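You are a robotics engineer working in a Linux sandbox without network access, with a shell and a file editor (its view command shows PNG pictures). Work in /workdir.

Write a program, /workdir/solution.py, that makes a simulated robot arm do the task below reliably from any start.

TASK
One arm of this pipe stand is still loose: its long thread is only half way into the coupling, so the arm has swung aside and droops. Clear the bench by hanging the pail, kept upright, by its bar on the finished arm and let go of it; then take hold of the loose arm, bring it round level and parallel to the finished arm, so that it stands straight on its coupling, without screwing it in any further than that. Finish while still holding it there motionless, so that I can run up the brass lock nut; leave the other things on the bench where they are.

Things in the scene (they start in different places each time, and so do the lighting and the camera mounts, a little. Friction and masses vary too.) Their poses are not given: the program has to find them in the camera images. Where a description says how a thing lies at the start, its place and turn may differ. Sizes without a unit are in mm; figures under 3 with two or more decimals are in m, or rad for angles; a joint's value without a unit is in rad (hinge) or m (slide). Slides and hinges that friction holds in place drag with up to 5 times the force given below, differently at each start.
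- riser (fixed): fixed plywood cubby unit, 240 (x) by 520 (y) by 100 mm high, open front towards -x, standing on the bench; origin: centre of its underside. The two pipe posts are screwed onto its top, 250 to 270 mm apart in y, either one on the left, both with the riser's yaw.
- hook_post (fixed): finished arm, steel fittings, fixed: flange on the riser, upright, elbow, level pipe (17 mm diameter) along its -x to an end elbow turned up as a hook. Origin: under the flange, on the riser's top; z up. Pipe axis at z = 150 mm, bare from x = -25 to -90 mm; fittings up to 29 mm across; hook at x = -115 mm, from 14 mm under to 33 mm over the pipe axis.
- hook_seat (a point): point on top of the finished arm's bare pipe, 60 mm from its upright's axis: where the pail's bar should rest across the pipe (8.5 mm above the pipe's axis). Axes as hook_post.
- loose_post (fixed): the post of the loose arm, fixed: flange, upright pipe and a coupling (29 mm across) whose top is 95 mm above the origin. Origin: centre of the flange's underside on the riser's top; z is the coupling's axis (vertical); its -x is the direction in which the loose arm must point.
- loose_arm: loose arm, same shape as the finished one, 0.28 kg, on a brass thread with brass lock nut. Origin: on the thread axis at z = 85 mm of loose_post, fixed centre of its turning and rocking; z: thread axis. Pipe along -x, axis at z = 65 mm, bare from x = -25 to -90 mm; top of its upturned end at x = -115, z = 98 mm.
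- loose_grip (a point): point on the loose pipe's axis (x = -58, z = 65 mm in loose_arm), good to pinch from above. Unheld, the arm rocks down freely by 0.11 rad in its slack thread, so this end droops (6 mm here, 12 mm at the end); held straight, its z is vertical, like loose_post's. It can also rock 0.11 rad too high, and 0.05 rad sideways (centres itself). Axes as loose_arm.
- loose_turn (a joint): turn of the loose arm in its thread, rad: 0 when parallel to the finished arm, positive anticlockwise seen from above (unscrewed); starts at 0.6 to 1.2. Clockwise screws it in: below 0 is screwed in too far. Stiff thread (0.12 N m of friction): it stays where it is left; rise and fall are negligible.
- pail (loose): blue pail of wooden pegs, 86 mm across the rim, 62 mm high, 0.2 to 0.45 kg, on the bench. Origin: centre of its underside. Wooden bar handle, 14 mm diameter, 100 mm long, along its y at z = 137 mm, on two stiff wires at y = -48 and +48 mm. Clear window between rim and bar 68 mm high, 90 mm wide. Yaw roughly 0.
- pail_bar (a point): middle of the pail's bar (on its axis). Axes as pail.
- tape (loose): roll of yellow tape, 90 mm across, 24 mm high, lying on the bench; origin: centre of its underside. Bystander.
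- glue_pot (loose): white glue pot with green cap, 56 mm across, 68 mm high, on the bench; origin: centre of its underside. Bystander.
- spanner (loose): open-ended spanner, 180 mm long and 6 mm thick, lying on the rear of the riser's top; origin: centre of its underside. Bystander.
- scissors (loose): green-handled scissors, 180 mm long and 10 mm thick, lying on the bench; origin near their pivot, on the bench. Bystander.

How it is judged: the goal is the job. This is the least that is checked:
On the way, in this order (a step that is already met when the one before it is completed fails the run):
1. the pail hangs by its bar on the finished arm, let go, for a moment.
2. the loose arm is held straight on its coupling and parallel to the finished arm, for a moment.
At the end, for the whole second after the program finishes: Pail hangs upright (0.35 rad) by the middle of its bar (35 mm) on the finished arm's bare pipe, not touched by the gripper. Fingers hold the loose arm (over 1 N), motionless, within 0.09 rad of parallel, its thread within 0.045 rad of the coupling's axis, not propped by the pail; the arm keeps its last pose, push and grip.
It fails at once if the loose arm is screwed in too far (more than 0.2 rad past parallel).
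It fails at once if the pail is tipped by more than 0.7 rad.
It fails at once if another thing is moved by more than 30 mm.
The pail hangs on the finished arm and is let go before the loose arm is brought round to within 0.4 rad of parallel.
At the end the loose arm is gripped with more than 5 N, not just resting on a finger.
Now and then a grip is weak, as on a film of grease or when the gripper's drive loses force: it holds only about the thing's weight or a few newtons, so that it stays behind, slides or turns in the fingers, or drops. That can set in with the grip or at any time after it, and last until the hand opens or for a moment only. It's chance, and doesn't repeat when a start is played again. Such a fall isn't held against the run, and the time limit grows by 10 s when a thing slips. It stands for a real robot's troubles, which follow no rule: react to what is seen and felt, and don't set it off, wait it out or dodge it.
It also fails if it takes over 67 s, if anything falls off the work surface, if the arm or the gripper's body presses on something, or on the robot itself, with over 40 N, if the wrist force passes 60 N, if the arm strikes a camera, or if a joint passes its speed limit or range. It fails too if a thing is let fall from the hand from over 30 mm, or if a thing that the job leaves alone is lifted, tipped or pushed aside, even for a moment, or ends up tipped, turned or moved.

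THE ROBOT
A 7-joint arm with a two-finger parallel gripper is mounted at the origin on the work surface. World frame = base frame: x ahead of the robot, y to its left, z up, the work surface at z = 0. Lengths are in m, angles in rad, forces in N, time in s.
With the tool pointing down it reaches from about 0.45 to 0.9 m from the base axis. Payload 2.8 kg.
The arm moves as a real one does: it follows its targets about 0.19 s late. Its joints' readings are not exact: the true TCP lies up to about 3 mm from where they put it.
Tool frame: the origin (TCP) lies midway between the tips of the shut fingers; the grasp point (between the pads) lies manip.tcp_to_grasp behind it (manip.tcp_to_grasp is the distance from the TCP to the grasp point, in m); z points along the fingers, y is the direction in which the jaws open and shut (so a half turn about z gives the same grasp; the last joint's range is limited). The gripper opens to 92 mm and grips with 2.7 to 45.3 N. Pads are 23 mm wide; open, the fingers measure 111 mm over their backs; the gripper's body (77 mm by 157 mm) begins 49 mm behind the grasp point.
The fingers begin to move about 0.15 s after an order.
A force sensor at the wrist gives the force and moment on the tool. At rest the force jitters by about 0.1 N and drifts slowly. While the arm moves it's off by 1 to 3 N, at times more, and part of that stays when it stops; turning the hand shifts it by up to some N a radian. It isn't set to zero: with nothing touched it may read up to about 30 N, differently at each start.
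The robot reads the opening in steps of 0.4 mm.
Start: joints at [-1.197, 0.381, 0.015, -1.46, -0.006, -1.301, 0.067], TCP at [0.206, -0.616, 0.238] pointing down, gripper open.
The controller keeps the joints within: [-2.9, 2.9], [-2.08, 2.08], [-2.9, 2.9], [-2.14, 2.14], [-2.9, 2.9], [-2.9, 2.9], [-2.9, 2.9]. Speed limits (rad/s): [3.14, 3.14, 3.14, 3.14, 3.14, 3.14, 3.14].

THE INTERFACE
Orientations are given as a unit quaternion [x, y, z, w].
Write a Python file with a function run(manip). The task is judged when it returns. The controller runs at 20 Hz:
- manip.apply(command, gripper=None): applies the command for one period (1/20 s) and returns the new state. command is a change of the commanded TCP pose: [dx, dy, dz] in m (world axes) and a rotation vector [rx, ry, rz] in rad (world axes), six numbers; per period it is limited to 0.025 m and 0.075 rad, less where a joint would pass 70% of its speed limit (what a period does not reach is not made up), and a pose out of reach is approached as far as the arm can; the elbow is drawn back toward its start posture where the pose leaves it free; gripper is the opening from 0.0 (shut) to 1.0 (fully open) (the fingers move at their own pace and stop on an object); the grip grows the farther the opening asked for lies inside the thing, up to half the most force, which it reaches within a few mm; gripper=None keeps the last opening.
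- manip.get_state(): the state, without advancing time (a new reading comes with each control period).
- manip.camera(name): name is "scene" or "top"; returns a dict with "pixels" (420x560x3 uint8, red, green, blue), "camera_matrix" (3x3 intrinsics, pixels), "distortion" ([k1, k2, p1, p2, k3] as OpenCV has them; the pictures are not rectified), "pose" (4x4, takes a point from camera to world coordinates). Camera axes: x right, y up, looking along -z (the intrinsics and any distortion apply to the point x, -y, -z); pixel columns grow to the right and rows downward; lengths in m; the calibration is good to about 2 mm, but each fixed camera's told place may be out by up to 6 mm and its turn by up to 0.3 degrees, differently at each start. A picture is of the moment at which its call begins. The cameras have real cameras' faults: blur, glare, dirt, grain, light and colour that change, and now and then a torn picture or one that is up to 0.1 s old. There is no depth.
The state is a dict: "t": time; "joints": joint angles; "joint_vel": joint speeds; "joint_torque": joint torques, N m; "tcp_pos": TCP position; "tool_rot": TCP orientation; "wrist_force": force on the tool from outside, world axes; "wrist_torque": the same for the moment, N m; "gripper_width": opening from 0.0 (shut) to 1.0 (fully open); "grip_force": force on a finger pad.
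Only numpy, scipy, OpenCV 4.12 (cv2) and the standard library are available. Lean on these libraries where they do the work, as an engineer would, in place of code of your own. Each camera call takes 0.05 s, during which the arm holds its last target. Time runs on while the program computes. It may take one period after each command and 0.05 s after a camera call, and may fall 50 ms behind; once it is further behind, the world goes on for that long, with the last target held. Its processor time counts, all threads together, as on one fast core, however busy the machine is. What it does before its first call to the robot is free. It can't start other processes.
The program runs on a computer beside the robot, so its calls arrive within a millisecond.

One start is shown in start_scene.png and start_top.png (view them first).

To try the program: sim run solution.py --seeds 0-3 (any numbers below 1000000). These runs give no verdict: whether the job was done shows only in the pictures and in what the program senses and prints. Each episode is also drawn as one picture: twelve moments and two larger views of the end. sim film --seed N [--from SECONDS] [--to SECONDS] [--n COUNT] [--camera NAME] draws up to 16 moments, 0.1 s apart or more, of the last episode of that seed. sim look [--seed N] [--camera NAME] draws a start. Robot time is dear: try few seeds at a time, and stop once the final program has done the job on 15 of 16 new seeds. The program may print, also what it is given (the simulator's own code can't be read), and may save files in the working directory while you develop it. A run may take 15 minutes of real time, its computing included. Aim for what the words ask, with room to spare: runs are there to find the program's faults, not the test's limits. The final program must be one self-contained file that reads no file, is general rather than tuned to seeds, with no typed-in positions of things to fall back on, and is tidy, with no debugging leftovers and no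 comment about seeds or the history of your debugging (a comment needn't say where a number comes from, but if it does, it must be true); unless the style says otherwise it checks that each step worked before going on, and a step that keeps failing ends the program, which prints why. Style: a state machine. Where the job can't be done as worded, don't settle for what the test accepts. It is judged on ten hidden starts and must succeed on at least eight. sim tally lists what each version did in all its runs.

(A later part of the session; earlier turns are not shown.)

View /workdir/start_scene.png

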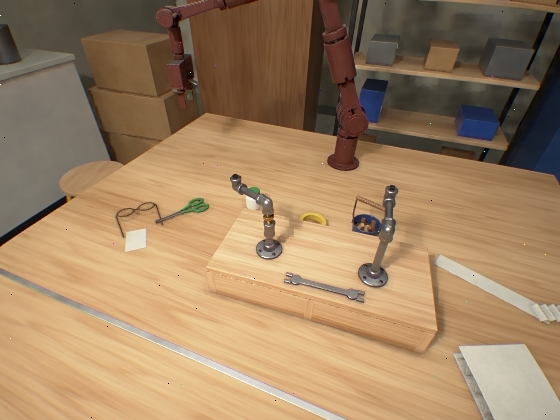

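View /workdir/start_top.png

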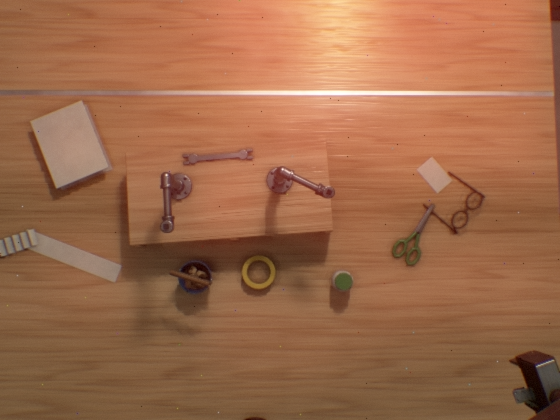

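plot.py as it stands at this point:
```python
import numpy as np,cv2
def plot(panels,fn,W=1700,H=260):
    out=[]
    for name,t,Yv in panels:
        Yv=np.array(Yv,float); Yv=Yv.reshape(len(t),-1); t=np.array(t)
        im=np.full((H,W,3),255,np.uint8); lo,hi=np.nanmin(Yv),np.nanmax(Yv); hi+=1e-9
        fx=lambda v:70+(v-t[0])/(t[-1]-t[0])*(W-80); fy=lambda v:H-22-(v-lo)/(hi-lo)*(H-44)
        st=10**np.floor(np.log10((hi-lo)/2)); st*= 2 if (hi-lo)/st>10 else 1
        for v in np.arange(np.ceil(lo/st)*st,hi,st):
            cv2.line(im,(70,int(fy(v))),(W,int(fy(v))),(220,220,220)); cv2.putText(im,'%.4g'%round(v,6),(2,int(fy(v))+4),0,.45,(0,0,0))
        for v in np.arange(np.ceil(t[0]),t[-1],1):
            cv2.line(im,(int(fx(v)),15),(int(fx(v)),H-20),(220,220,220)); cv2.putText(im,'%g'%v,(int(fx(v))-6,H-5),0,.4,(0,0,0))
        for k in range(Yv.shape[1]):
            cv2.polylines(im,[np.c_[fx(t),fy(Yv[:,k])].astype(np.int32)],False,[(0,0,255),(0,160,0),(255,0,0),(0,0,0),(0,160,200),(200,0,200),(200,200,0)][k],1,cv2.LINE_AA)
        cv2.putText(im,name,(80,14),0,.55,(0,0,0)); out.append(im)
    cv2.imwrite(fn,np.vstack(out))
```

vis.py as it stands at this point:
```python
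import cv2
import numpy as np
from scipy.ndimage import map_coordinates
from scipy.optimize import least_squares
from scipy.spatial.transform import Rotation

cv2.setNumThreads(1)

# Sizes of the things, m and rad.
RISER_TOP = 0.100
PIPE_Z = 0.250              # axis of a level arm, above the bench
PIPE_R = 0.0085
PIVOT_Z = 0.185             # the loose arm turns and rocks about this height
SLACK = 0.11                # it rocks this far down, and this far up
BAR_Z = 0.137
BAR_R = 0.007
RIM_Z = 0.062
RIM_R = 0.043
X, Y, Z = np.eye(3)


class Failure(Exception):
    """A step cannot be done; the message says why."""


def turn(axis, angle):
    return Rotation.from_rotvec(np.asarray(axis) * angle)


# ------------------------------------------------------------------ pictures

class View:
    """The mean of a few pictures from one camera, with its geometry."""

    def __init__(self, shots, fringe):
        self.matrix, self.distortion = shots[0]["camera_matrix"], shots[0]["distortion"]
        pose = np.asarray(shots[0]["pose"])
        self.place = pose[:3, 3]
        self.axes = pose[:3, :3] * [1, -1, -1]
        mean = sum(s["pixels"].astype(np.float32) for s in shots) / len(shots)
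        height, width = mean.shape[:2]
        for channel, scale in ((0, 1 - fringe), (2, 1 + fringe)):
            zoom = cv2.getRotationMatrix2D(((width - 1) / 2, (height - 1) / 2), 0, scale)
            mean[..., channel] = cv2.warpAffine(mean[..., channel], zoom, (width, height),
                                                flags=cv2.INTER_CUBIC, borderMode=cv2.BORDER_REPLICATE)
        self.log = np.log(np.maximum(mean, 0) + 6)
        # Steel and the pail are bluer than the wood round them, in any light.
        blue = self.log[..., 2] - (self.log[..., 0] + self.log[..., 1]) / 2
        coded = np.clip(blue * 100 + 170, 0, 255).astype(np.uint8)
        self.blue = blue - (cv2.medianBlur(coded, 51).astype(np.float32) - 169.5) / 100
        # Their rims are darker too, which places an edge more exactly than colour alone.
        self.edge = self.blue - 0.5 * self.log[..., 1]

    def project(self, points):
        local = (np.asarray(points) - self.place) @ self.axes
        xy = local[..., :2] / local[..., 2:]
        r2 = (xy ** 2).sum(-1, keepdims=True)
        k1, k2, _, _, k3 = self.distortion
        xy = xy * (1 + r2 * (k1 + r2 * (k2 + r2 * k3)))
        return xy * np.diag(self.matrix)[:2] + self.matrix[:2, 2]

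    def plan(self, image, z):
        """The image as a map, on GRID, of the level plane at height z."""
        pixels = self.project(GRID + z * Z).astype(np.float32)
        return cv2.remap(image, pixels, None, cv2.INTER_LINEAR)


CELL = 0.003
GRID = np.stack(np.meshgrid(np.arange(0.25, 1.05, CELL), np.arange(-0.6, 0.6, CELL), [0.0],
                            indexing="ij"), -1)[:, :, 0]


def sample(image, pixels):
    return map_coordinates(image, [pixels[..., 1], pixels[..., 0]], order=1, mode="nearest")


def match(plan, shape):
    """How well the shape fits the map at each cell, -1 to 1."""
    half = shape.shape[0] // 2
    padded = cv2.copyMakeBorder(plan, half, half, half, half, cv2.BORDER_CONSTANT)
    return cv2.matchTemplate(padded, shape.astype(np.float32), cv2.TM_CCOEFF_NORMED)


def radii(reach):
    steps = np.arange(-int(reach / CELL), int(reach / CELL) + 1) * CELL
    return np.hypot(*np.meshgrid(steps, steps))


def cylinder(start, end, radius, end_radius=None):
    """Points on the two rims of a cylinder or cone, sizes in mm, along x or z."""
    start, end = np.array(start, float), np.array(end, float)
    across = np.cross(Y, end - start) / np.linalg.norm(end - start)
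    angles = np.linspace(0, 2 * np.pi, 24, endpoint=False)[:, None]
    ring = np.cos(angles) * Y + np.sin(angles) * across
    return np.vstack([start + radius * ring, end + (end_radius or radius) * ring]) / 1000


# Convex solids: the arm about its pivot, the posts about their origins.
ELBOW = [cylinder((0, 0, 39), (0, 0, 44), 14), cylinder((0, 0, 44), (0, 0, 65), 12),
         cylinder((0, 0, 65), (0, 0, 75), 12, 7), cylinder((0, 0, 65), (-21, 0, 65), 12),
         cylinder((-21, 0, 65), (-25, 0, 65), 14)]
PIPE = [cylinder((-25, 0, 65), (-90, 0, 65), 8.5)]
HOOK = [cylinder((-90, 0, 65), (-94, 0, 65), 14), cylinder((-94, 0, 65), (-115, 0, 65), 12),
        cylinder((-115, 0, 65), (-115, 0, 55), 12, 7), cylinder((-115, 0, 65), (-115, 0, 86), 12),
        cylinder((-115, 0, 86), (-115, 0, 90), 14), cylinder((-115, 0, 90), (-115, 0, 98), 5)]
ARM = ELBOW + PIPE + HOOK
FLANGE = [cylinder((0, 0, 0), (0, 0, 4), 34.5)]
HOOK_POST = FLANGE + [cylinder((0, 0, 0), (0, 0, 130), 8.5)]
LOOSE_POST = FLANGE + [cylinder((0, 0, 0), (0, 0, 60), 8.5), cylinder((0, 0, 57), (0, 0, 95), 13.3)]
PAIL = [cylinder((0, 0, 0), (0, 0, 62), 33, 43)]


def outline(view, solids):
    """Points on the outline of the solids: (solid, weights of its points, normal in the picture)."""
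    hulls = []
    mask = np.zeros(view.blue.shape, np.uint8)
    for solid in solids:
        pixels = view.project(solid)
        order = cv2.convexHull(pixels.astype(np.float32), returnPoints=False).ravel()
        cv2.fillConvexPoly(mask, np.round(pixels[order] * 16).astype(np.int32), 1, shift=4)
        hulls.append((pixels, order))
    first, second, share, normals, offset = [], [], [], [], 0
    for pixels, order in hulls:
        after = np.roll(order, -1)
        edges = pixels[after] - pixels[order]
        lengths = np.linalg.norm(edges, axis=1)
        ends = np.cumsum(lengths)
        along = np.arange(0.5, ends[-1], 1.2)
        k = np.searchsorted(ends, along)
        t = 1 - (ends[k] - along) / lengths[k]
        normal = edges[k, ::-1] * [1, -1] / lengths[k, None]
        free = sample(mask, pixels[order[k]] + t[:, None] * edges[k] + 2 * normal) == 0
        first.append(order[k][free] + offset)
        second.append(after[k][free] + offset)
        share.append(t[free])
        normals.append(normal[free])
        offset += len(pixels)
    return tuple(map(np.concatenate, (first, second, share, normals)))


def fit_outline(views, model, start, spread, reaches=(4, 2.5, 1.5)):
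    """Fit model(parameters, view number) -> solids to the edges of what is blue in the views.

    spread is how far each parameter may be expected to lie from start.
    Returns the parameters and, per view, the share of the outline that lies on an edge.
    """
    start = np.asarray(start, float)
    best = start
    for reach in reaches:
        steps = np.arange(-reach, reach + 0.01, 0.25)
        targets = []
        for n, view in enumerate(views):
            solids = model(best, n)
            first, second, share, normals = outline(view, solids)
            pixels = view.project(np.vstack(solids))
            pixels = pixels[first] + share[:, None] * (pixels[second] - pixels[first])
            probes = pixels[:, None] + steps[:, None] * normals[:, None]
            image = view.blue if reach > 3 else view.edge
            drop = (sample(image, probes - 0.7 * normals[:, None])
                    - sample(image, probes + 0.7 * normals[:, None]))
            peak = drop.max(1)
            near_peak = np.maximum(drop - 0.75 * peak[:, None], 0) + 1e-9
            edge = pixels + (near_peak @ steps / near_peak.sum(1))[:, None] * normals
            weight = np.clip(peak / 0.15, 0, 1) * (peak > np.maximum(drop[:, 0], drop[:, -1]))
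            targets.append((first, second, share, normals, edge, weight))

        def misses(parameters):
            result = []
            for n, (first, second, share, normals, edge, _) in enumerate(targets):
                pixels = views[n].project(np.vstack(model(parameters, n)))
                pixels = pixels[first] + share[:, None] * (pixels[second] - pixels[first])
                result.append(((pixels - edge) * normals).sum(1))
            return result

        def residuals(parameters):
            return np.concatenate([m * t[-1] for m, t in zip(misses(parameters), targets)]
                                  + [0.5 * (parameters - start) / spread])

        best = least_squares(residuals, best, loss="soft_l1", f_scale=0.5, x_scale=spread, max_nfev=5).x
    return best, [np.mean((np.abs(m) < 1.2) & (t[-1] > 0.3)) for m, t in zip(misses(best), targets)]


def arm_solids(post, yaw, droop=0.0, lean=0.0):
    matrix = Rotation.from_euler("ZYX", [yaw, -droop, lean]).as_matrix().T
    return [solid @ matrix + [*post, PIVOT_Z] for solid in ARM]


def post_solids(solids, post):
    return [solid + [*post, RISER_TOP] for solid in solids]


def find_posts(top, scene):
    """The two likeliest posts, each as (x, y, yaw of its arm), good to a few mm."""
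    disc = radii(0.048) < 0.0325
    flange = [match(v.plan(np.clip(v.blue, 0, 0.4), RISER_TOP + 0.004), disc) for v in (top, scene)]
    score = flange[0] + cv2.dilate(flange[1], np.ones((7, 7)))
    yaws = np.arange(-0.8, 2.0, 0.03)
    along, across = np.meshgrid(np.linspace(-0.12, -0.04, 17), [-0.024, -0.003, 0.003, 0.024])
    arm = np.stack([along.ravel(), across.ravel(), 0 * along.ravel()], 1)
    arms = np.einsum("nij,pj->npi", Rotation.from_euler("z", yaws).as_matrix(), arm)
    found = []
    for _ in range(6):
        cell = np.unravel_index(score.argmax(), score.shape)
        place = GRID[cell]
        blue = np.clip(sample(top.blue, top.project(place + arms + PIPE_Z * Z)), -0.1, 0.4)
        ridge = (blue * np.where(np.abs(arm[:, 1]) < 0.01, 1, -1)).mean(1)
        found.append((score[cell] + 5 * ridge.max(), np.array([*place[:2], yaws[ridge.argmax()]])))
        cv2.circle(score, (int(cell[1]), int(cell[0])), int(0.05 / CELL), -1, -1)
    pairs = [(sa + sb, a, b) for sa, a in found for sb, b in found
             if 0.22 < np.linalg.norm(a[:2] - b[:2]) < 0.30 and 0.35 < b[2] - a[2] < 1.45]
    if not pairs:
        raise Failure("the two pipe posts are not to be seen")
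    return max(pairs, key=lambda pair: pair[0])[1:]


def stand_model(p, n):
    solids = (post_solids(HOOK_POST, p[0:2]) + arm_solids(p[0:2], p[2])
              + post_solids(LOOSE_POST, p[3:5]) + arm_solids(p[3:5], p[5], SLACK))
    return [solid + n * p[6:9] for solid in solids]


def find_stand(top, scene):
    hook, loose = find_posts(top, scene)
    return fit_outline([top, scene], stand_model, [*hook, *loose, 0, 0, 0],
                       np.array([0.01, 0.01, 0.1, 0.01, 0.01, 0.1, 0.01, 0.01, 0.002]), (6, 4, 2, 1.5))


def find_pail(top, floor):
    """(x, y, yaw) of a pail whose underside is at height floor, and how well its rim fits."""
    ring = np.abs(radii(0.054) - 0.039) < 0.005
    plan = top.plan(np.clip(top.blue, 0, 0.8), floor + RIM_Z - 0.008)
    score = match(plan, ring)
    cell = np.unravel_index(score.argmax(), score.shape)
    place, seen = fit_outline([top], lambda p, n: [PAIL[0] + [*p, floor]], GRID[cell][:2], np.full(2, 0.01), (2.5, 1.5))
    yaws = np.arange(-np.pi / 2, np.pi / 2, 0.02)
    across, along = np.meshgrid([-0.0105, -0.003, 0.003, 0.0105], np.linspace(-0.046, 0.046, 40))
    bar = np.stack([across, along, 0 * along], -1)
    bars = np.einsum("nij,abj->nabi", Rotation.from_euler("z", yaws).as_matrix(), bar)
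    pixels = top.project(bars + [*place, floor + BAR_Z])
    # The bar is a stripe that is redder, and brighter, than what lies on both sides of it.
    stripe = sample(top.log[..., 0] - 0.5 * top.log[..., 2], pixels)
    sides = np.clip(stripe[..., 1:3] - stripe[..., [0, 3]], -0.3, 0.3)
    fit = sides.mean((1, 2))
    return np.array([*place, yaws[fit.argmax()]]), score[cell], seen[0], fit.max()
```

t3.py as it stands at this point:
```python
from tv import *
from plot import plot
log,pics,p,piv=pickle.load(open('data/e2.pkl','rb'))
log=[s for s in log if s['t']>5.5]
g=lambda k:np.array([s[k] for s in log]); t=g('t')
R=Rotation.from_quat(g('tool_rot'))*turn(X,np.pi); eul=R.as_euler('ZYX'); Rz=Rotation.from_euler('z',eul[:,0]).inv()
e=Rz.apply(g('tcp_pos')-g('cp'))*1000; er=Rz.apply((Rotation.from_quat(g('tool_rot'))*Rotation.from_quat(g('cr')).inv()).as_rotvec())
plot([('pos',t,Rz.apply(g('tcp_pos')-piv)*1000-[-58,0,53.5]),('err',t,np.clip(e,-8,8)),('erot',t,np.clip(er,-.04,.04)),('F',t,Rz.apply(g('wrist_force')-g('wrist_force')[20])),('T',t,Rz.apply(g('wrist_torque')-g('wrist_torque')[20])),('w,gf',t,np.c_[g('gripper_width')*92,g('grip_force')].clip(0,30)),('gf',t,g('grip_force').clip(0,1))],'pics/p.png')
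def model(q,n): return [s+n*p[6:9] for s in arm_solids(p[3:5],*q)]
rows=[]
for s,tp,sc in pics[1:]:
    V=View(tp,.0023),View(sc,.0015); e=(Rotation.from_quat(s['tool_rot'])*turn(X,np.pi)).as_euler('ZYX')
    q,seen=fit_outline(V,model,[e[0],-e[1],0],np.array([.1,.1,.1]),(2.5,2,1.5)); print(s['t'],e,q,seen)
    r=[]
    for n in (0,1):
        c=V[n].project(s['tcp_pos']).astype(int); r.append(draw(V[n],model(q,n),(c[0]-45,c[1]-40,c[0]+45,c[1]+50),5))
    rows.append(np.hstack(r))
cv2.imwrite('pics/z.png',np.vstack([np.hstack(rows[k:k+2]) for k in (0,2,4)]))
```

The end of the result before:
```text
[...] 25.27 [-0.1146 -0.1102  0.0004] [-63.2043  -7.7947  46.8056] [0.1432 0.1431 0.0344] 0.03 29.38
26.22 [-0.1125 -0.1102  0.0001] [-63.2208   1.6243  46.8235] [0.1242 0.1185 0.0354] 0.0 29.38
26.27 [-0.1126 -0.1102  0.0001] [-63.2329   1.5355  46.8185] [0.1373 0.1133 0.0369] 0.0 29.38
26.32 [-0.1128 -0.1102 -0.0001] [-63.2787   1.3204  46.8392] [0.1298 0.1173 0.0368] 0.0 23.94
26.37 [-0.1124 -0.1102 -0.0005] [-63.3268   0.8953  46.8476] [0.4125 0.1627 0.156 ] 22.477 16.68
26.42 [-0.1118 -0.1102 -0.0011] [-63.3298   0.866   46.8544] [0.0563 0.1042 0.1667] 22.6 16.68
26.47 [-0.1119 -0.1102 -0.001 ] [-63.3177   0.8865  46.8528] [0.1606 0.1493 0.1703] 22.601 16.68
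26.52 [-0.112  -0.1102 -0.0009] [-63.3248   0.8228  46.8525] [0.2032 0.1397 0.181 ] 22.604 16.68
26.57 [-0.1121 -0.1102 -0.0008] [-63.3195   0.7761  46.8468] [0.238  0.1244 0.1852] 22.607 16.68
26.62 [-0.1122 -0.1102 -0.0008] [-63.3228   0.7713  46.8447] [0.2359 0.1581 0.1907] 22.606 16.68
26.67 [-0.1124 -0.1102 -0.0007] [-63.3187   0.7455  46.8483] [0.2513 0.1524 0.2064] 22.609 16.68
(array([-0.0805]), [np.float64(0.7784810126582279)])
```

```bash
cd /workdir; cat > solution.py <<'E'
"""Hang the pail on the finished arm, then bring the loose arm round and hold it straight.

The cameras find the things to a few mm; a light touch with a finger pad does the rest.
Units are m, rad, N and s unless a comment says otherwise.
"""
import cv2
import numpy as np
from scipy.ndimage import map_coordinates
from scipy.optimize import least_squares
from scipy.spatial.transform import Rotation

cv2.setNumThreads(1)
X, Y, Z = np.eye(3)

# The things.
RISER_TOP = 0.100
PIPE_Z = 0.250              # axis of a level arm, above the bench
PIPE_R = 0.0085
HOOK_TOP = PIPE_Z + 0.033
HOOK_BOTTOM = PIPE_Z - 0.014
SEAT = 0.060                # from the finished arm's upright to where the bar rests
PIVOT_Z = 0.185             # the loose arm turns and rocks about this height
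LOOSE_GRIP = np.array([-0.058, 0.0, 0.065])     # from the pivot
SLACK = 0.11                # unheld, the loose arm droops this far
BAR_Z = 0.137
BAR_R = 0.007
RIM_Z = 0.062
HUNG_Z = PIPE_Z + PIPE_R + BAR_R - BAR_Z        # underside of the hanging pail

# The robot and its cameras.
PERIOD = 0.05
FULL_OPENING = 0.092
FIRM_GRIP = 12.0            # a sound grip reads about 22
LIGHT_TOUCH = 0.03
PAD_TWIST = 16.0            # N m per rad that the pinched pipe lags behind the pads
FRINGE = {"top": 0.0023, "scene": 0.0015}       # the lenses draw red larger and blue smaller

# The plan.
TRAVEL_Z = 0.34             # fingertips clear everything
STAND_OFF = 0.195           # the pail passes this far in front of the posts
PIPE_DEPTH = 0.014          # pipe axis behind the fingertips
PIPE_PITCH = 0.15           # the hand leans toward the post, so the top camera sees the arm's end
PARALLEL = 0.035
STRAIGHT = 0.03
TRIES = 4
TIME_LIMIT = 67.0


class Failure(Exception):
    """A step cannot be done; the message says why."""


def attitude(yaw, pitch=0.0, roll=0.0):
    return Rotation.from_euler("ZYX", [yaw, pitch, roll])


def ease(share):
    return share * share * (3 - 2 * share)


# ------------------------------------------------------------------------------------ shapes

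def cylinder(start, end, radius, end_radius=None):
    """Points on both rims of a cylinder or cone along x or z, given in mm."""
    start, end = np.array(start, float), np.array(end, float)
    across = np.cross(Y, end - start) / np.linalg.norm(end - start)
    angles = np.linspace(0, 2 * np.pi, 24, endpoint=False)[:, None]
    ring = np.cos(angles) * Y + np.sin(angles) * across
    return np.vstack([start + radius * ring, end + (end_radius or radius) * ring]) / 1000


def box(xs, ys, zs):
    """Corners of a box given in mm."""
    return np.array([(x, y, z) for x in xs for y in ys for z in zs]) / 1000


# Lists of convex solids: an arm about its pivot, the hand about the TCP with z up,
# the others about their origins.
ARM = [cylinder((0, 0, 39), (0, 0, 44), 14), cylinder((0, 0, 44), (0, 0, 65), 12),
       cylinder((0, 0, 65), (0, 0, 75), 12, 7), cylinder((0, 0, 65), (-21, 0, 65), 12),
       cylinder((-21, 0, 65), (-25, 0, 65), 14), cylinder((-25, 0, 65), (-90, 0, 65), 8.5),
       cylinder((-90, 0, 65), (-94, 0, 65), 14), cylinder((-94, 0, 65), (-115, 0, 65), 12),
       cylinder((-115, 0, 65), (-115, 0, 55), 12, 7), cylinder((-115, 0, 65), (-115, 0, 86), 12),
       cylinder((-115, 0, 86), (-115, 0, 90), 14), cylinder((-115, 0, 90), (-115, 0, 98), 5)]
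FLANGE = cylinder((0, 0, 0), (0, 0, 4), 34.5)
HOOK_POST = [FLANGE, cylinder((0, 0, 0), (0, 0, 130), 8.5)]
LOOSE_POST = [FLANGE, cylinder((0, 0, 0), (0, 0, 60), 8.5), cylinder((0, 0, 57), (0, 0, 95), 13.3)]
PAIL = cylinder((0, 0, 0), (0, 0, 62), 33, 43)
HAND = [box((-14, 14), (-26, 26), (-2, 60)), box((-26, 26), (-82, 82), (55, 160)),
        box((-58, 0), (-22, 22), (55, 120)), box((-45, 45), (-45, 160), (160, 400))]


def arm_solids(post, yaw, droop=0.0, lean=0.0):
    matrix = attitude(yaw, -droop, lean).as_matrix().T
    return [solid @ matrix + [*post[:2], PIVOT_Z] for solid in ARM]


def post_solids(solids, post):
    return [solid + [*post[:2], RISER_TOP] for solid in solids]


# ------------------------------------------------------------------------------------ seeing

CELL = 0.003
GRID = np.stack(np.meshgrid(np.arange(0.25, 1.05, CELL), np.arange(-0.6, 0.6, CELL), [0.0],
                            indexing="ij"), -1)[:, :, 0]


class View:
    """The mean of a few pictures from one camera, with its geometry."""

    def __init__(self, shots, fringe):
        self.matrix, self.distortion = shots[0]["camera_matrix"], shots[0]["distortion"]
        pose = np.asarray(shots[0]["pose"])
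        self.place = pose[:3, 3]
        self.axes = pose[:3, :3] * [1, -1, -1]
        mean = sum(shot["pixels"].astype(np.float32) for shot in shots) / len(shots)
        height, width = mean.shape[:2]
        for channel, scale in ((0, 1 - fringe), (2, 1 + fringe)):
            zoom = cv2.getRotationMatrix2D(((width - 1) / 2, (height - 1) / 2), 0, scale)
            mean[..., channel] = cv2.warpAffine(mean[..., channel], zoom, (width, height),
                                                flags=cv2.INTER_CUBIC, borderMode=cv2.BORDER_REPLICATE)
        self.log = np.log(np.maximum(mean, 0) + 6)
        # Steel and the pail are bluer than the wood round them, in any light.
        blue = self.log[..., 2] - (self.log[..., 0] + self.log[..., 1]) / 2
        coded = np.clip(blue * 100 + 170, 0, 255).astype(np.uint8)
        self.blue = blue - (cv2.medianBlur(coded, 51).astype(np.float32) - 169.5) / 100
        # Their rims are darker too, which places an edge more exactly than colour alone.
        self.edge = self.blue - 0.5 * self.log[..., 1]

    def project(self, points):
        local = (np.asarray(points) - self.place) @ self.axes
        xy = local[..., :2] / local[..., 2:]
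        r2 = (xy ** 2).sum(-1, keepdims=True)
        k1, k2, _, _, k3 = self.distortion
        xy = xy * (1 + r2 * (k1 + r2 * (k2 + r2 * k3)))
        return xy * np.diag(self.matrix)[:2] + self.matrix[:2, 2]

    def match(self, shape, z, most_blue):
        """How well a blue shape, level at height z, fits at each cell of GRID: -1 to 1."""
        pixels = self.project(GRID + z * Z).astype(np.float32)
        plan = cv2.remap(np.clip(self.blue, 0, most_blue), pixels, None, cv2.INTER_LINEAR)
        half = shape.shape[0] // 2
        plan = cv2.copyMakeBorder(plan, half, half, half, half, cv2.BORDER_CONSTANT)
        return cv2.matchTemplate(plan, shape.astype(np.float32), cv2.TM_CCOEFF_NORMED)


def sample(image, pixels):
    return map_coordinates(image, [pixels[..., 1], pixels[..., 0]], order=1, mode="nearest")


def radii(reach):
    """Distance of each cell of a square patch from its middle."""
    steps = np.arange(-int(reach / CELL), int(reach / CELL) + 1) * CELL
    return np.hypot(*np.meshgrid(steps, steps))


class Outline:
    """Points along the outline of some solids in a view, less what others may hide."""

    def __init__(self, view, solids, hiding=()):
        self.view = view
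        covered = np.zeros(view.blue.shape, np.uint8)
        hulls = []
        for solid in [*solids, *hiding]:
            pixels = view.project(solid)
            order = cv2.convexHull(pixels.astype(np.float32), returnPoints=False).ravel()
            cv2.fillConvexPoly(covered, np.round(pixels[order] * 16).astype(np.int32), 1, shift=4)
            hulls.append((pixels, order))
        parts, offset = [], 0
        for pixels, order in hulls[:len(solids)]:
            after = np.roll(order, -1)
            sides = pixels[after] - pixels[order]
            lengths = np.linalg.norm(sides, axis=1)
            ends = np.cumsum(lengths)
            along = np.arange(0.5, ends[-1], 1.2)
            k = np.searchsorted(ends, along)
            share = (1 - (ends[k] - along) / lengths[k])[:, None]
            normals = sides[k, ::-1] * [1, -1] / lengths[k, None]
            free = sample(covered, pixels[order[k]] + share * sides[k] + 2 * normals) == 0
            parts.append([part[free] for part in (order[k] + offset, after[k] + offset, share, normals)])
            offset += len(pixels)
        self.first, self.second, self.share, self.normals = map(np.concatenate, zip(*parts))

    def pixels(self, solids):
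        pixels = self.view.project(np.vstack(solids))
        return pixels[self.first] + self.share * (pixels[self.second] - pixels[self.first])

    def find_edges(self, solids, reach):
        """Look across the outline, reach pixels each way, for the picture's edge."""
        image = self.view.blue if reach > 3 else self.view.edge
        steps = np.arange(-reach, reach + 0.01, 0.25)
        pixels, normals = self.pixels(solids), self.normals[:, None]
        probes = pixels[:, None] + steps[:, None] * normals
        drop = sample(image, probes - 0.7 * normals) - sample(image, probes + 0.7 * normals)
        peak = drop.max(1)
        crest = np.maximum(drop - 0.75 * peak[:, None], 0) + 1e-9
        self.edges = pixels + (crest @ steps / crest.sum(1))[:, None] * self.normals
        self.weights = np.clip(peak / 0.15, 0, 1) * (peak > np.maximum(drop[:, 0], drop[:, -1]))

    def misses(self, solids):
        return ((self.pixels(solids) - self.edges) * self.normals).sum(1)


def fit_outline(views, model, start, spread, reaches, hiding=()):
    """Fit model(parameters) -> solids to the views, expecting parameters within spread of start.

    model may also depend on the number of the view, its second argument. Returns the parameters
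    and the share of the outline that lies on an edge in the picture.
    """
    best = start = np.asarray(start, float)
    spread = np.asarray(spread, float)
    for reach in reaches:
        outlines = [Outline(view, model(best, n), hiding) for n, view in enumerate(views)]
        for n, outline in enumerate(outlines):
            outline.find_edges(model(best, n), reach)
        weights = np.concatenate([outline.weights for outline in outlines])

        def misses(parameters):
            return np.concatenate([o.misses(model(parameters, n)) for n, o in enumerate(outlines)])

        best = least_squares(lambda p: np.r_[weights * misses(p), 0.5 * (p - start) / spread], best,
                             loss="soft_l1", f_scale=0.5, x_scale=spread, max_nfev=5).x
    return best, np.sum((np.abs(misses(best)) < 1.2) & (weights > 0.3)) / max(len(weights), 1)


def guess_posts(top, scene):
    """Rough (x, y, yaw of its arm) of the finished post and of the loose one."""
    disc = radii(0.048) < 0.033
    flanges = [view.match(disc, RISER_TOP + 0.004, 0.4) for view in (top, scene)]
    score = flanges[0] + cv2.dilate(flanges[1], np.ones((7, 7)))
    yaws = np.arange(-0.8, 2.0, 0.03)
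    along, across = np.meshgrid(np.linspace(-0.12, -0.04, 17), [-0.024, -0.003, 0.003, 0.024])
    arm = np.stack([along.ravel(), across.ravel(), np.full(along.size, PIPE_Z)], 1)
    arms = np.einsum("nij,pj->npi", Rotation.from_euler("z", yaws[:, None]).as_matrix(), arm)
    found = []
    for _ in range(6):
        row, column = np.unravel_index(score.argmax(), score.shape)
        place = GRID[row, column]
        blue = np.clip(sample(top.blue, top.project(place + arms)), -0.1, 0.4)
        ridge = (blue * np.where(np.abs(arm[:, 1]) < PIPE_R, 1, -1)).mean(1)
        found.append((score[row, column] + 5 * ridge.max(), np.r_[place[:2], yaws[ridge.argmax()]]))
        cv2.circle(score, (int(column), int(row)), int(0.05 / CELL), -1, -1)
    pairs = [(score_a + score_b, a, b) for score_a, a in found for score_b, b in found
             if 0.22 < np.linalg.norm(a[:2] - b[:2]) < 0.30 and 0.35 < b[2] - a[2] < 1.45]
    return max(pairs, key=lambda pair: pair[0])[1:] if pairs else None


def find_stand(top, scene):
    """Both posts as the top camera places them, and how far the scene camera disagrees; or None."""
    def model(p, n):
        solids = (post_solids(HOOK_POST, p[0:2]) + arm_solids(p[0:2], p[2])
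                  + post_solids(LOOSE_POST, p[3:5]) + arm_solids(p[3:5], p[5], SLACK))
        return [solid + n * p[6:9] for solid in solids]

    guess = guess_posts(top, scene)
    if guess is None:
        return None
    p, seen = fit_outline([top, scene], model, [*guess[0], *guess[1], 0, 0, 0],
                          [0.01, 0.01, 0.1] * 2 + [0.01, 0.01, 0.002], (6, 4, 2, 1.5))
    return (p[0:3], p[3:6], p[6:9]) if seen > 0.65 else None


def find_pail(top):
    """(x, y, yaw) of a pail that stands upright on the bench, or None."""
    score = top.match(np.abs(radii(0.054) - 0.039) < 0.005, RIM_Z - 0.008, 0.8)
    guess = GRID[np.unravel_index(score.argmax(), score.shape)][:2]
    place, seen = fit_outline([top], lambda p, n: [PAIL + [*p, 0]], guess, [0.01, 0.01], (3.5, 2))
    if score.max() < 0.4 or seen < 0.5:
        return None
    # The bar is a stripe that is redder and brighter than what lies on both sides of it.
    yaws = np.arange(-np.pi / 2, np.pi / 2, 0.02)
    across, along = np.meshgrid([-0.0105, -0.003, 0.003, 0.0105], np.linspace(-0.046, 0.046, 40))
    bar = np.stack([across, along, np.full_like(along, BAR_Z)], -1)
    bars = np.einsum("nij,abj->nabi", Rotation.from_euler("z", yaws[:, None]).as_matrix(), bar)
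    stripe = sample(top.log[..., 0] - 0.5 * top.log[..., 2], top.project(bars + [*place, 0]))
    contrast = np.clip(stripe[..., 1:3] - stripe[..., [0, 3]], -0.3, 0.3).mean((1, 2))
    return np.r_[place, yaws[contrast.argmax()]]


# ------------------------------------------------------------------------------------ moving

def pose_at(point, angles, depth=0.0):
    """The hand's pose that has point on its axis, depth behind the fingertips.

    A pose is [x, y, z, yaw, pitch, roll]; with all angles 0 the fingers point down and shut along y.
    """
    return np.r_[point - depth * attitude(*angles).apply(Z), angles]


def shifted(pose, offset):
    return pose + np.r_[offset, 0, 0, 0]


class Hand:
    """Moves the gripper and keeps track of the pose it has been told to take."""

    def __init__(self, manip):
        self.manip = manip
        self.state = manip.get_state()
        self.target = np.zeros(6)
        self.target = self.pose

    @property
    def pose(self):
        rotation = Rotation.from_quat(self.state["tool_rot"]) * attitude(0, 0, np.pi)
        angles = rotation.as_euler("ZYX")
        angles[0] = np.unwrap([self.target[3], angles[0]])[1]
        return np.r_[self.state["tcp_pos"], angles]

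    @property
    def width(self):
        return self.state["gripper_width"] * FULL_OPENING

    @property
    def force(self):
        return np.asarray(self.state["wrist_force"])

    def point(self, depth):
        """Where the point depth behind the fingertips is now."""
        pose = self.pose
        return pose[:3] + depth * attitude(*pose[3:]).apply(Z)

    def has(self, radius):
        """Whether a rod of this radius is between the shut fingers."""
        return abs(self.width - 2 * radius) < 0.004

    def holds(self, radius):
        return self.has(radius) and self.state["grip_force"] > FIRM_GRIP

    def step(self, pose, opening=None):
        turn = attitude(*pose[3:]) * attitude(*self.target[3:]).inv()
        command = np.r_[pose[:3] - self.target[:3], turn.as_rotvec()]
        self.state = self.manip.apply(command, None if opening is None else opening / FULL_OPENING)
        self.target = np.array(pose)

    def follow(self, path, duration, opening=None, stop=None):
        """Follow path(0 to 1), easing in and out. False if stop() cut it short."""
        count = max(int(np.ceil(duration / PERIOD)), 1)
        for k in range(1, count + 1):
            self.step(path(ease(k / count)), opening)
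            if stop and stop():
                return False
        return True

    def move(self, goal, speed=0.25, opening=None, stop=None):
        start = self.target
        duration = max(np.linalg.norm(goal[:3] - start[:3]) / speed + 0.2,
                       np.linalg.norm(goal[3:] - start[3:]) / 0.85)
        return self.follow(lambda share: start + share * (goal - start), duration, opening, stop)

    def wait(self, duration, opening=None, stop=None):
        return self.follow(lambda share: self.target, duration, opening, stop)

    def travel(self, goal, opening=None):
        """Rise clear of everything, swing round the base to goal, and come to rest there."""
        if self.target[2] < TRAVEL_Z - 0.02:
            self.move(shifted(self.target, (TRAVEL_Z - self.target[2]) * Z))
        start, end = (np.r_[np.hypot(*p[:2]), np.arctan2(p[1], p[0]), p[2:]] for p in (self.target, goal))

        def path(share):
            radius, bearing, *rest = start + share * (end - start)
            return np.r_[radius * np.cos(bearing), radius * np.sin(bearing), rest]

        self.follow(path, max(np.linalg.norm(goal[:3] - self.target[:3]) / 0.28 + 0.3,
                              np.linalg.norm(goal[3:] - self.target[3:]) / 0.85), opening)
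        self.wait(0.6)
        self.target = self.pose

    def reach(self, goal):
        """Move in to goal, backing out if the hand meets something. True if it got there."""
        start, unloaded = self.target, self.force
        def blocked():
            return np.linalg.norm(self.force - unloaded) > 8
        if (self.move(goal + 0.15 * (start - goal), 0.2, stop=blocked)
                and self.move(goal, 0.07, stop=blocked) and self.wait(0.3, stop=blocked)):
            return True
        self.move(start)
        return False

    def touch(self, direction, depth, speed, limit):
        """Creep along direction until a pad touches; where the point depth behind the tips then is."""
        for _ in range(int(limit / speed / PERIOD)):
            self.step(shifted(self.target, direction * speed * PERIOD))
            if self.state["grip_force"] > LIGHT_TOUCH:
                return self.point(depth)
        return None

    def squeeze(self, radius):
        """Shut the fingers on a rod, gently at first. True if they then hold it firmly."""
        for opening in np.linspace(self.width, 2 * radius - 0.002, 6)[1:]:
            self.step(self.target, opening)
        self.wait(0.35, 0.0)
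        return self.holds(radius)

    def look(self, name, count=3):
        return View([self.manip.camera(name) for _ in range(count)], FRINGE[name])


# ------------------------------------------------------------------------------------ the job

class Job:
    """A state machine: each state is a method that returns the next one, or None when done."""

    def __init__(self, manip):
        self.hand = Hand(manip)
        self.lookout = shifted(self.hand.pose, (TRAVEL_Z - self.hand.pose[2]) * Z)
        self.setbacks = {}

    def run(self):
        state = self.survey
        while state:
            state = state()

    def retry(self, state, why):
        """Go back to state, unless the same thing has gone wrong too often."""
        print(f"{self.hand.state['t']:.1f} s: {why}")
        self.setbacks[why] = self.setbacks.get(why, 0) + 1
        if self.setbacks[why] >= TRIES:
            raise Failure(f"{why}, {TRIES} times over")
        return state

    def on_hook_post(self, ahead, z):
        """The point, for the robot, that lies ahead of the finished arm's upright along its pipe."""
        return np.r_[self.hook[:2], z] + self.offset - ahead * attitude(self.hook[2]).apply(X)

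    # The pail.

    def survey(self):
        top, scene = self.hand.look("top", 4), self.hand.look("scene", 4)
        stand, self.pail = find_stand(top, scene), find_pail(top)
        if stand is None or self.pail is None:
            return self.retry(self.survey, "the stand or the pail is not to be seen")
        self.hook, self.loose, self.disagreement = stand
        # From where the top camera places a thing to where the robot finds it; touches refine this.
        self.offset = 0.55 * self.disagreement * [1, 1, 0]
        return self.reach_bar

    def tilt_for_bar(self):
        """The least backward tilt that keeps the hand's long body off both arms at the pail."""
        arms = np.vstack(arm_solids(self.hook, self.hook[2]) + arm_solids(self.loose, self.loose[2], SLACK))
        for tilt in np.arange(0, 0.5, 0.05):
            frame = attitude(self.pail[2] + np.pi / 2, 0, -tilt)
            local = frame.inv().apply(arms - [*self.pail[:2], BAR_Z])
            outside = np.maximum(np.abs(local[:, :2]) - [0.0385, 0.0785], 0)
            if np.linalg.norm(outside, axis=1).min() > 0.012:
                return tilt
        raise Failure("the pail stands too close under an arm to be reached")

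    def reach_bar(self):
        hand = self.hand
        self.tilt = self.tilt_for_bar()
        self.bar_depth = 0.0105 - 0.005 * self.tilt
        angles = [self.pail[2] + np.pi / 2, 0, -self.tilt]
        bar = np.r_[self.pail[:2], BAR_Z] + self.offset
        hand.travel(pose_at(bar, angles, (BAR_Z - TRAVEL_Z) / np.cos(self.tilt)), 0.05)
        if not hand.reach(pose_at(bar, angles, self.bar_depth + 0.003)):
            return self.retry(self.seek_pail, "the hand met something on its way to the bar")
        hand.wait(0.3, 0.038)
        jaws = attitude(*angles).apply(Y)
        level = attitude(angles[0]).apply(Y)
        touched = hand.touch(jaws, self.bar_depth + 0.003, 0.014, 0.03)
        if touched is None:
            return self.retry(self.seek_pail, "the fingers did not find the bar")
        miss = ((touched - bar) @ jaws - (hand.width / 2 - BAR_R)) / (level @ jaws) * level
        self.offset = self.offset + miss
        self.pick = pose_at(bar + miss, angles, self.bar_depth)
        return self.grip_bar

    def grip_bar(self):
        hand = self.hand
        hand.move(self.pick, 0.05, 0.03)
        hand.wait(0.25)
        if not hand.squeeze(BAR_R):
            return self.retry(self.grip_bar if hand.has(BAR_R) else self.seek_pail, "no firm grip on the bar")
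        return self.lift_pail

    def carrying(self, ahead, bar_z):
        """The pose that holds the bar square to the finished arm, ahead of its upright."""
        angles = [self.hook[2] + np.pi / 2, 0, -self.tilt]
        return pose_at(self.on_hook_post(ahead, bar_z), angles, self.bar_depth)

    @property
    def tips_below_bar(self):
        """How far the fingers' lowest corner lies below the bar's axis."""
        return self.bar_depth * np.cos(self.tilt) + (BAR_R + 0.004) * np.sin(self.tilt)

    @property
    def threading_z(self):
        """The bar's height that leaves the hook as much room under the fingers as over the rim."""
        return (HOOK_TOP + self.tips_below_bar + HOOK_BOTTOM + BAR_Z - RIM_Z) / 2

    def bar_slips(self):
        return not self.hand.holds(BAR_R)

    def lift_pail(self):
        axis = attitude(*self.pick[3:]).apply(Z)
        self.lifted = shifted(self.pick, axis * (self.threading_z - BAR_Z) / axis[2])
        if (self.hand.move(self.lifted, 0.16, stop=self.bar_slips)
                and self.hand.move(self.carrying(STAND_OFF, self.threading_z), 0.25, stop=self.bar_slips)
                and self.hand.wait(0.15, stop=self.bar_slips)):
            return self.thread_pail
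        return self.retry(self.put_pail_back, "the grip on the bar gave way")

    def put_pail_back(self):
        hand = self.hand
        def lost():
            return not hand.has(BAR_R)
        if hand.target[2] > self.lifted[2] - 0.005 and not lost():
            hand.move(self.lifted, 0.25, stop=lost)
        if not lost() and hand.move(shifted(self.pick, 0.002 * Z), 0.18, stop=lost):
            hand.wait(0.25)
            hand.wait(0.4, 0.03)
            return self.grip_bar
        return self.seek_pail

    def thread_pail(self):
        hand = self.hand
        unloaded = hand.force
        def caught():
            return np.linalg.norm((hand.force - unloaded)[:2]) > 6
        if not hand.move(self.carrying(SEAT, self.threading_z), 0.14, stop=lambda: caught() or not hand.has(BAR_R)):
            if not hand.has(BAR_R):
                return self.retry(self.check_pail, "the pail fell from the fingers at the hook")
            hand.move(self.carrying(STAND_OFF, self.threading_z), 0.14)
            return self.retry(self.put_pail_back, "the pail caught on the hook")
        return self.set_pail_on_pipe

    def set_pail_on_pipe(self):
        hand = self.hand
        hand.wait(0.1)
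        hand.move(self.carrying(SEAT, PIPE_Z + PIPE_R + self.tips_below_bar + 0.005), 0.07)
        hand.wait(0.25)
        laden = hand.force[2]
        for _ in range(28):
            hand.step(shifted(hand.target, -0.0004 * Z))
            if hand.force[2] - laden > 1.5:
                break
        hand.move(shifted(hand.target, (hand.pose[2] + 0.0005 - hand.target[2]) * Z))
        for opening in np.linspace(2 * BAR_R - 0.003, 2 * BAR_R + 0.004, 6):
            hand.step(hand.target, opening)
        hand.move(shifted(hand.target, 0.003 * Z), opening=0.028)
        hand.wait(0.2)
        return self.check_pail

    def withdraw(self):
        """Open the fingers and draw them out along their own axis."""
        hand = self.hand
        if hand.width < 0.025:
            hand.wait(0.3, 0.028)
        axis = attitude(*hand.target[3:]).apply(Z)
        hand.move(shifted(hand.target, axis * max(TRAVEL_Z - hand.target[2], 0) / axis[2]), 0.2)

    def check_pail(self):
        self.withdraw()
        self.hand.travel(self.above_pipe(), 0.05)
        scene = self.hand.look("scene")
        frame = attitude(self.hook[2])
        post = np.r_[self.hook[:2], 0] + self.disagreement
        stand = post_solids(HOOK_POST, post) + arm_solids(post, self.hook[2])
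        (ahead, aside), seen = fit_outline(
            [scene], lambda p, n: [PAIL + post + frame.apply([-p[0], p[1], HUNG_Z])],
            [SEAT, 0], [0.02, 0.02], (10, 6, 3.5, 2), stand)
        print(f"pail {ahead:.4f} {aside:.4f} {seen:.2f}")  # DEV
        if seen < 0.55 or abs(ahead - SEAT) > 0.027 or abs(aside) > 0.025:
            return self.retry(self.seek_pail, "the pail does not hang on the bare pipe")
        return self.reach_pipe

    def seek_pail(self):
        self.withdraw()
        self.hand.travel(self.lookout)
        self.pail = find_pail(self.hand.look("top", 4))
        if self.pail is None:
            raise Failure("the pail neither hangs on its seat nor stands upright on the bench")
        return self.reach_bar

    # The loose arm.

    @property
    def pivot(self):
        return np.r_[self.loose[:2], PIVOT_Z] + self.offset

    def holding(self, yaw, droop, lean=0.0):
        """The hand's pose that goes with this attitude of the loose arm."""
        grip = self.pivot + attitude(yaw, -droop, lean).apply(LOOSE_GRIP)
        return pose_at(grip, [yaw, PIPE_PITCH - droop, lean], PIPE_DEPTH)

    def above_pipe(self):
        pose = self.holding(self.loose[2], SLACK)
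        return shifted(pose, (TRAVEL_Z - pose[2]) * Z)

    def see_arm(self, start, spread):
        """The loose arm's (yaw, droop, lean) as far as the cameras see it past the hand."""
        hand = self.hand
        views = [hand.look("top"), hand.look("scene")]
        frame = attitude(*hand.pose[3:])
        hiding = [frame.apply(solid) + hand.pose[:3] - self.offset for solid in HAND]
        def model(p, n):
            return [solid + n * self.disagreement for solid in arm_solids(self.loose, *p)]
        return fit_outline(views, model, start, spread, (5, 2.5, 1.5), hiding)

    def reach_pipe(self):
        if not self.hand.reach(self.holding(self.loose[2], SLACK)):
            return self.retry(self.reach_pipe, "the hand met something on its way to the loose pipe")
        self.hand.wait(0.3, 0.04)
        return self.feel_pipe

    def feel_pipe(self):
        """Find by touch where the unheld pipe lies sideways: there its thread does not lean."""
        hand, yaw = self.hand, self.loose[2]
        side = attitude(yaw).apply(Y)
        room = hand.width / 2 - PIPE_R
        pipe = self.pivot + attitude(yaw, -SLACK).apply(LOOSE_GRIP)
        if abs(yaw - self.hook[2]) > PARALLEL:
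            touches = [hand.touch(side, PIPE_DEPTH, 0.012, 2 * room + 0.005)]
            shift = -room
        else:
            touches = [hand.touch(sign * side, PIPE_DEPTH, 0.006, 2 * room + 0.008) for sign in (1,)]
            if touches[0] is not None:
                hand.move(shifted(hand.target, -1.3 * room * side), 0.03)
                hand.wait(0.1)
            touches.append(hand.touch(-side, PIPE_DEPTH, 0.006, 2 * room + 0.008))
            shift = 0
        if any(touch is None for touch in touches):
            return self.retry(self.seek_pipe, "the fingers did not find the loose pipe")
        print("feel", [round(1000 * (t - pipe) @ side, 2) for t in touches], room)  # DEV
        self.offset = self.offset + ((np.mean(touches, 0) - pipe) @ side + shift) * side
        return self.grip_pipe

    def grip_pipe(self):
        hand, yaw = self.hand, self.loose[2]
        hand.move(self.holding(yaw, SLACK), 0.03)
        hand.wait(0.35)
        self.free_twist = hand.state["wrist_torque"][2]
        if not hand.squeeze(PIPE_R):
            return self.retry(self.ease_off, "no firm grip on the loose pipe")
        self.gripped = self.felt_attitude()
        if not hand.follow(lambda share: self.holding(yaw, SLACK * (1 - share)), 0.8, stop=self.pipe_slips):
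            return self.retry(self.ease_off, "the grip on the loose pipe gave way")
        return self.turn_arm if abs(yaw - self.hook[2]) > PARALLEL else self.hold_straight

    def pipe_slips(self):
        return not self.hand.holds(PIPE_R)

    def felt_attitude(self):
        """(droop, lean) of the loose arm from where the pads are, if its pipe is at their middle."""
        x, y, z = attitude(self.loose[2]).inv().apply(self.hand.point(PIPE_DEPTH) - self.pivot)
        return np.array([np.arctan2(-x, z) - np.arctan2(-LOOSE_GRIP[0], LOOSE_GRIP[2]), -y / z])

    def felt_yaw(self):
        """The pinched pipe's yaw: the hand's, plus the lag that the thread's friction causes."""
        return self.hand.pose[3] + (self.hand.state["wrist_torque"][2] - self.free_twist) / PAD_TWIST

    def turn_arm(self):
        hand, start, goal = self.hand, self.loose[2], self.hook[2] + 0.005
        sense = np.sign(goal - start)
        near = goal - sense * 0.01
        def done():
            return self.pipe_slips() or sense * (self.felt_yaw() - goal) > -0.008
        if hand.follow(lambda share: self.holding(start + share * (near - start), 0),
                       0.6 + abs(near - start) / 0.45, stop=done):
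            for yaw in near + sense * np.arange(0, 0.07, 0.002):
                hand.step(self.holding(yaw, 0))
                if done():
                    break
        if self.pipe_slips():
            return self.retry(self.ease_off, "the grip on the loose pipe gave way")
        hand.wait(0.2)
        self.loose[2] = self.felt_yaw()
        return self.ease_off

    def ease_off(self):
        """Lower the arm and loosen the fingers round it, so that it centres itself sideways."""
        hand = self.hand
        yaw = self.felt_yaw() if hand.holds(PIPE_R) else hand.pose[3]
        hand.move(self.holding(yaw, SLACK), 0.02)
        hand.wait(0.2)
        hand.wait(0.5, 0.027)
        self.resting, seen = self.see_arm([yaw, SLACK, 0], [0.1, 1e-4, 1e-4])
        print("rest", round(yaw - self.hook[2], 4), round(self.resting[0] - self.hook[2], 4), seen)  # DEV
        if seen < 0.5 or abs(self.resting[0] - yaw) > 0.15:
            return self.retry(self.seek_pipe, "the loose arm is not to be seen between the fingers")
        self.loose[2] = self.resting[0]
        if abs(self.loose[2] - self.hook[2]) > PARALLEL:
            self.retry(None, "the loose arm is not yet parallel")
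        hand.move(self.holding(self.loose[2], SLACK), 0.03)
        return self.feel_pipe

    def seek_pipe(self):
        """Stand back, find the loose arm's turn afresh and come to it again."""
        self.withdraw()
        self.hand.travel(self.lookout)
        fits = [self.see_arm([yaw, SLACK, 0], [0.1, 1e-4, 1e-4]) for yaw in self.hand_yaws]
        self.hand.travel(self.above_pipe(), 0.05)
        return self.reach_pipe

    def hold_straight(self):
        hand, yaw = self.hand, self.loose[2]
        goal = np.array([self.gripped[0] - SLACK, 0])
        trim, steady = np.zeros(2), 0
        hand.wait(0.3)
        for _ in range(60):
            miss = self.felt_attitude() - goal
            steady = steady + 1 if np.abs(miss).max() < 0.006 else 0
            if not steady:
                trim = np.clip(trim - 0.08 * miss, -0.04, 0.04)
            hand.step(self.holding(yaw, *trim))
            if steady >= 10 or self.pipe_slips():
                break
        (_, droop, lean), seen = self.see_arm([yaw, 0, 0], [1e-4, 0.1, 0.1])
        hand.wait(0.1)
        print("hold", miss, trim, steady, "seen", droop, lean, seen, "yaw", self.felt_yaw() - self.hook[2])  # DEV
        if self.pipe_slips():
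            return self.retry(self.ease_off, "the grip on the loose pipe gave way")
        if np.hypot(droop, lean) > STRAIGHT:
            return self.retry(self.ease_off, "the loose arm does not stand straight")
        return None


def run(manip):
    try:
        Job(manip).run()
        print("Done: the pail hangs, and the loose arm is held straight and parallel.")
    except Failure as failure:
        print(f"Stopped: {failure}.")
E
cat > harness.py <<'E'

import pickle,hashlib,traceback
class Rec:
    def __init__(s,m): s.m=m; s.log=[]; s.shots=[]; s.tcp_to_grasp=m.tcp_to_grasp; s.job=None; s.name=''
    def get_state(s): return s.m.get_state()
    def apply(s,c,g=None):
        g=FAULT(s,g) if 'FAULT' in globals() else g
        st=s.m.apply(c,g); s.log.append(dict(st,target=s.job.hand.target.copy(),name=s.name,g=g)); return st
    def camera(s,n):
        c=s.m.camera(n); s.shots.append((s.m.get_state(),s.name,n,c)); return c
def run(manip):
    np.set_printoptions(precision=4,suppress=True,linewidth=150)
    r=Rec(manip); j=r.job=Job(r); st=j.survey; seq=[]
    try:
        while st:
            r.name=st.__name__; seq.append('%s@%.1f'%(r.name,j.hand.state['t'])); st=st()
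        print('DONE')
    except Failure as f: print('STOPPED',f)
    except Exception: print(traceback.format_exc())
    print(' '.join(seq)); print('tilt',getattr(j,'tilt',None),'offset',j.offset,'dis',j.disagreement)
    r.name='after'
    for _ in range(16): r.apply(np.zeros(6))
    for n in('top','scene'):
        for _ in range(3): r.camera(n)
    h=hashlib.md5(r.shots[0][3]['pose'].tobytes()).hexdigest()[:6]; print('ID',h)
    pickle.dump((r.log,r.shots,{k:v for k,v in vars(j).items() if k!='hand'}),open('/workdir/data/r_%s.pkl'%h,'wb'))
E
cat > dev.sh <<'E'
#!/bin/bash
cd /workdir; cat solution.py $2 harness.py > dev.py; sim run dev.py --seeds $1 > o.txt; cat o.txt
python3 - <<'P'
import re,os
for s,h in re.findall(r'seed (\d+): .*?ID (\w+)',open('o.txt').read(),re.S): os.rename(f'data/r_{h}.pkl',f'data/r{s}.pkl')
P
E
chmod +x dev.sh
cat > pl.py <<'E'
import pickle,sys
from solution import *
from plot import plot
log,shots,J=pickle.load(open(f'data/r{sys.argv[1]}.pkl','rb'))
a,b=(float(sys.argv[2]),float(sys.argv[3])) if len(sys.argv)>2 else (0,99)
log=[s for s in log if a<s['t']<b]
g=lambda k:np.array([s[k] for s in log]); t=g('t')
eul=(Rotation.from_quat(g('tool_rot'))*attitude(0,0,np.pi)).as_euler('ZYX')
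P=g('tcp_pos'); tg=np.roll(g('target'),-1,0); tg[-1]=tg[-2]
plot([('pos',t,(P-P[-1])*1000),('err',t,np.clip((P-tg[:,:3])*1000,-6,6)),('eul',t,eul),('F',t,g('wrist_force')-g('wrist_force')[0]),('T',t,g('wrist_torque')-g('wrist_torque')[0]),('w,gf',t,np.c_[g('gripper_width')*92,g('grip_force')].clip(0,50)),('joints',t,g('joints'))],'pics/p.png',H=230)
E
./dev.sh 0-1
```

```text
seed 0: ran (38.46 s, 0.31 s of it while the program computed)
  peaks (forces smoothed over 0.04 s; joint_speed as a share of its limit): {'wrist_N': 7.59, 'joint_speed': 0.36}
  printed:
    pail 0.0580 0.0016 0.93
    feel [np.float64(10.44)] 0.011808713692946057
    rest 0.0061 0.0053 0.9894736842105263
    feel [np.float64(5.03), np.float64(-5.02)] 0.004918257261410788
    hold [ 0.0033 -0.0005] [0. 0.] 10 seen 0.007098624196881774 -0.0033419259791901607 0.9830508474576272 yaw 0.008590216544677828
    DONE
    survey@0.0 reach_bar@0.0 grip_bar@8.9 lift_pail@10.3 thread_pail@12.2 set_pail_on_pipe@13.4 check_pail@16.4 reach_pipe@19.1 feel_pipe@21.0 grip_pipe@22.0 turn_arm@24.4 ease_off@28.0 feel_pipe@29.9 grip_pipe@32.7 hold_straight@34.8
    tilt 0.0 offset [-0.0064 -0.0021  0.    ] dis [-0.0108 -0.0034  0.0027]
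    ID 94b24d
seed 1: ran (38.62 s, 0.22 s of it while the program computed)
  peaks (forces smoothed over 0.04 s; joint_speed as a share of its limit): {'wrist_N': 10.34, 'joint_speed': 0.19}
  printed:
    pail 0.0600 -0.0002 0.92
    feel [np.float64(7.07)] 0.011808713692946057
    rest 0.0048 0.0032 0.8495575221238938
    feel [np.float64(3.6), np.float64(-6.97)] 0.004918257261410788
    hold [ 0.0044 -0.0028] [0. 0.] 10 seen 0.010297414830067138 -0.00659483346630889 0.9090909090909091 yaw 0.007919283160592233
    DONE
    survey@0.0 reach_bar@0.0 grip_bar@9.5 lift_pail@10.9 thread_pail@12.7 set_pail_on_pipe@13.9 check_pail@16.9 reach_pipe@19.6 feel_pipe@21.5 grip_pipe@22.2 turn_arm@24.6 ease_off@28.4 feel_pipe@30.3 grip_pipe@32.8 hold_straight@35.0
    tilt 0.0 offset [ 0.0037 -0.0103  0.    ] dis [ 0.0049 -0.0092 -0.0048]
    ID 89fc2f
seed 0 drawn, picture: /workdir/pics/film_18_0.png
seed 1 drawn, picture: /workdir/pics/film_18_1.png
2 run
```

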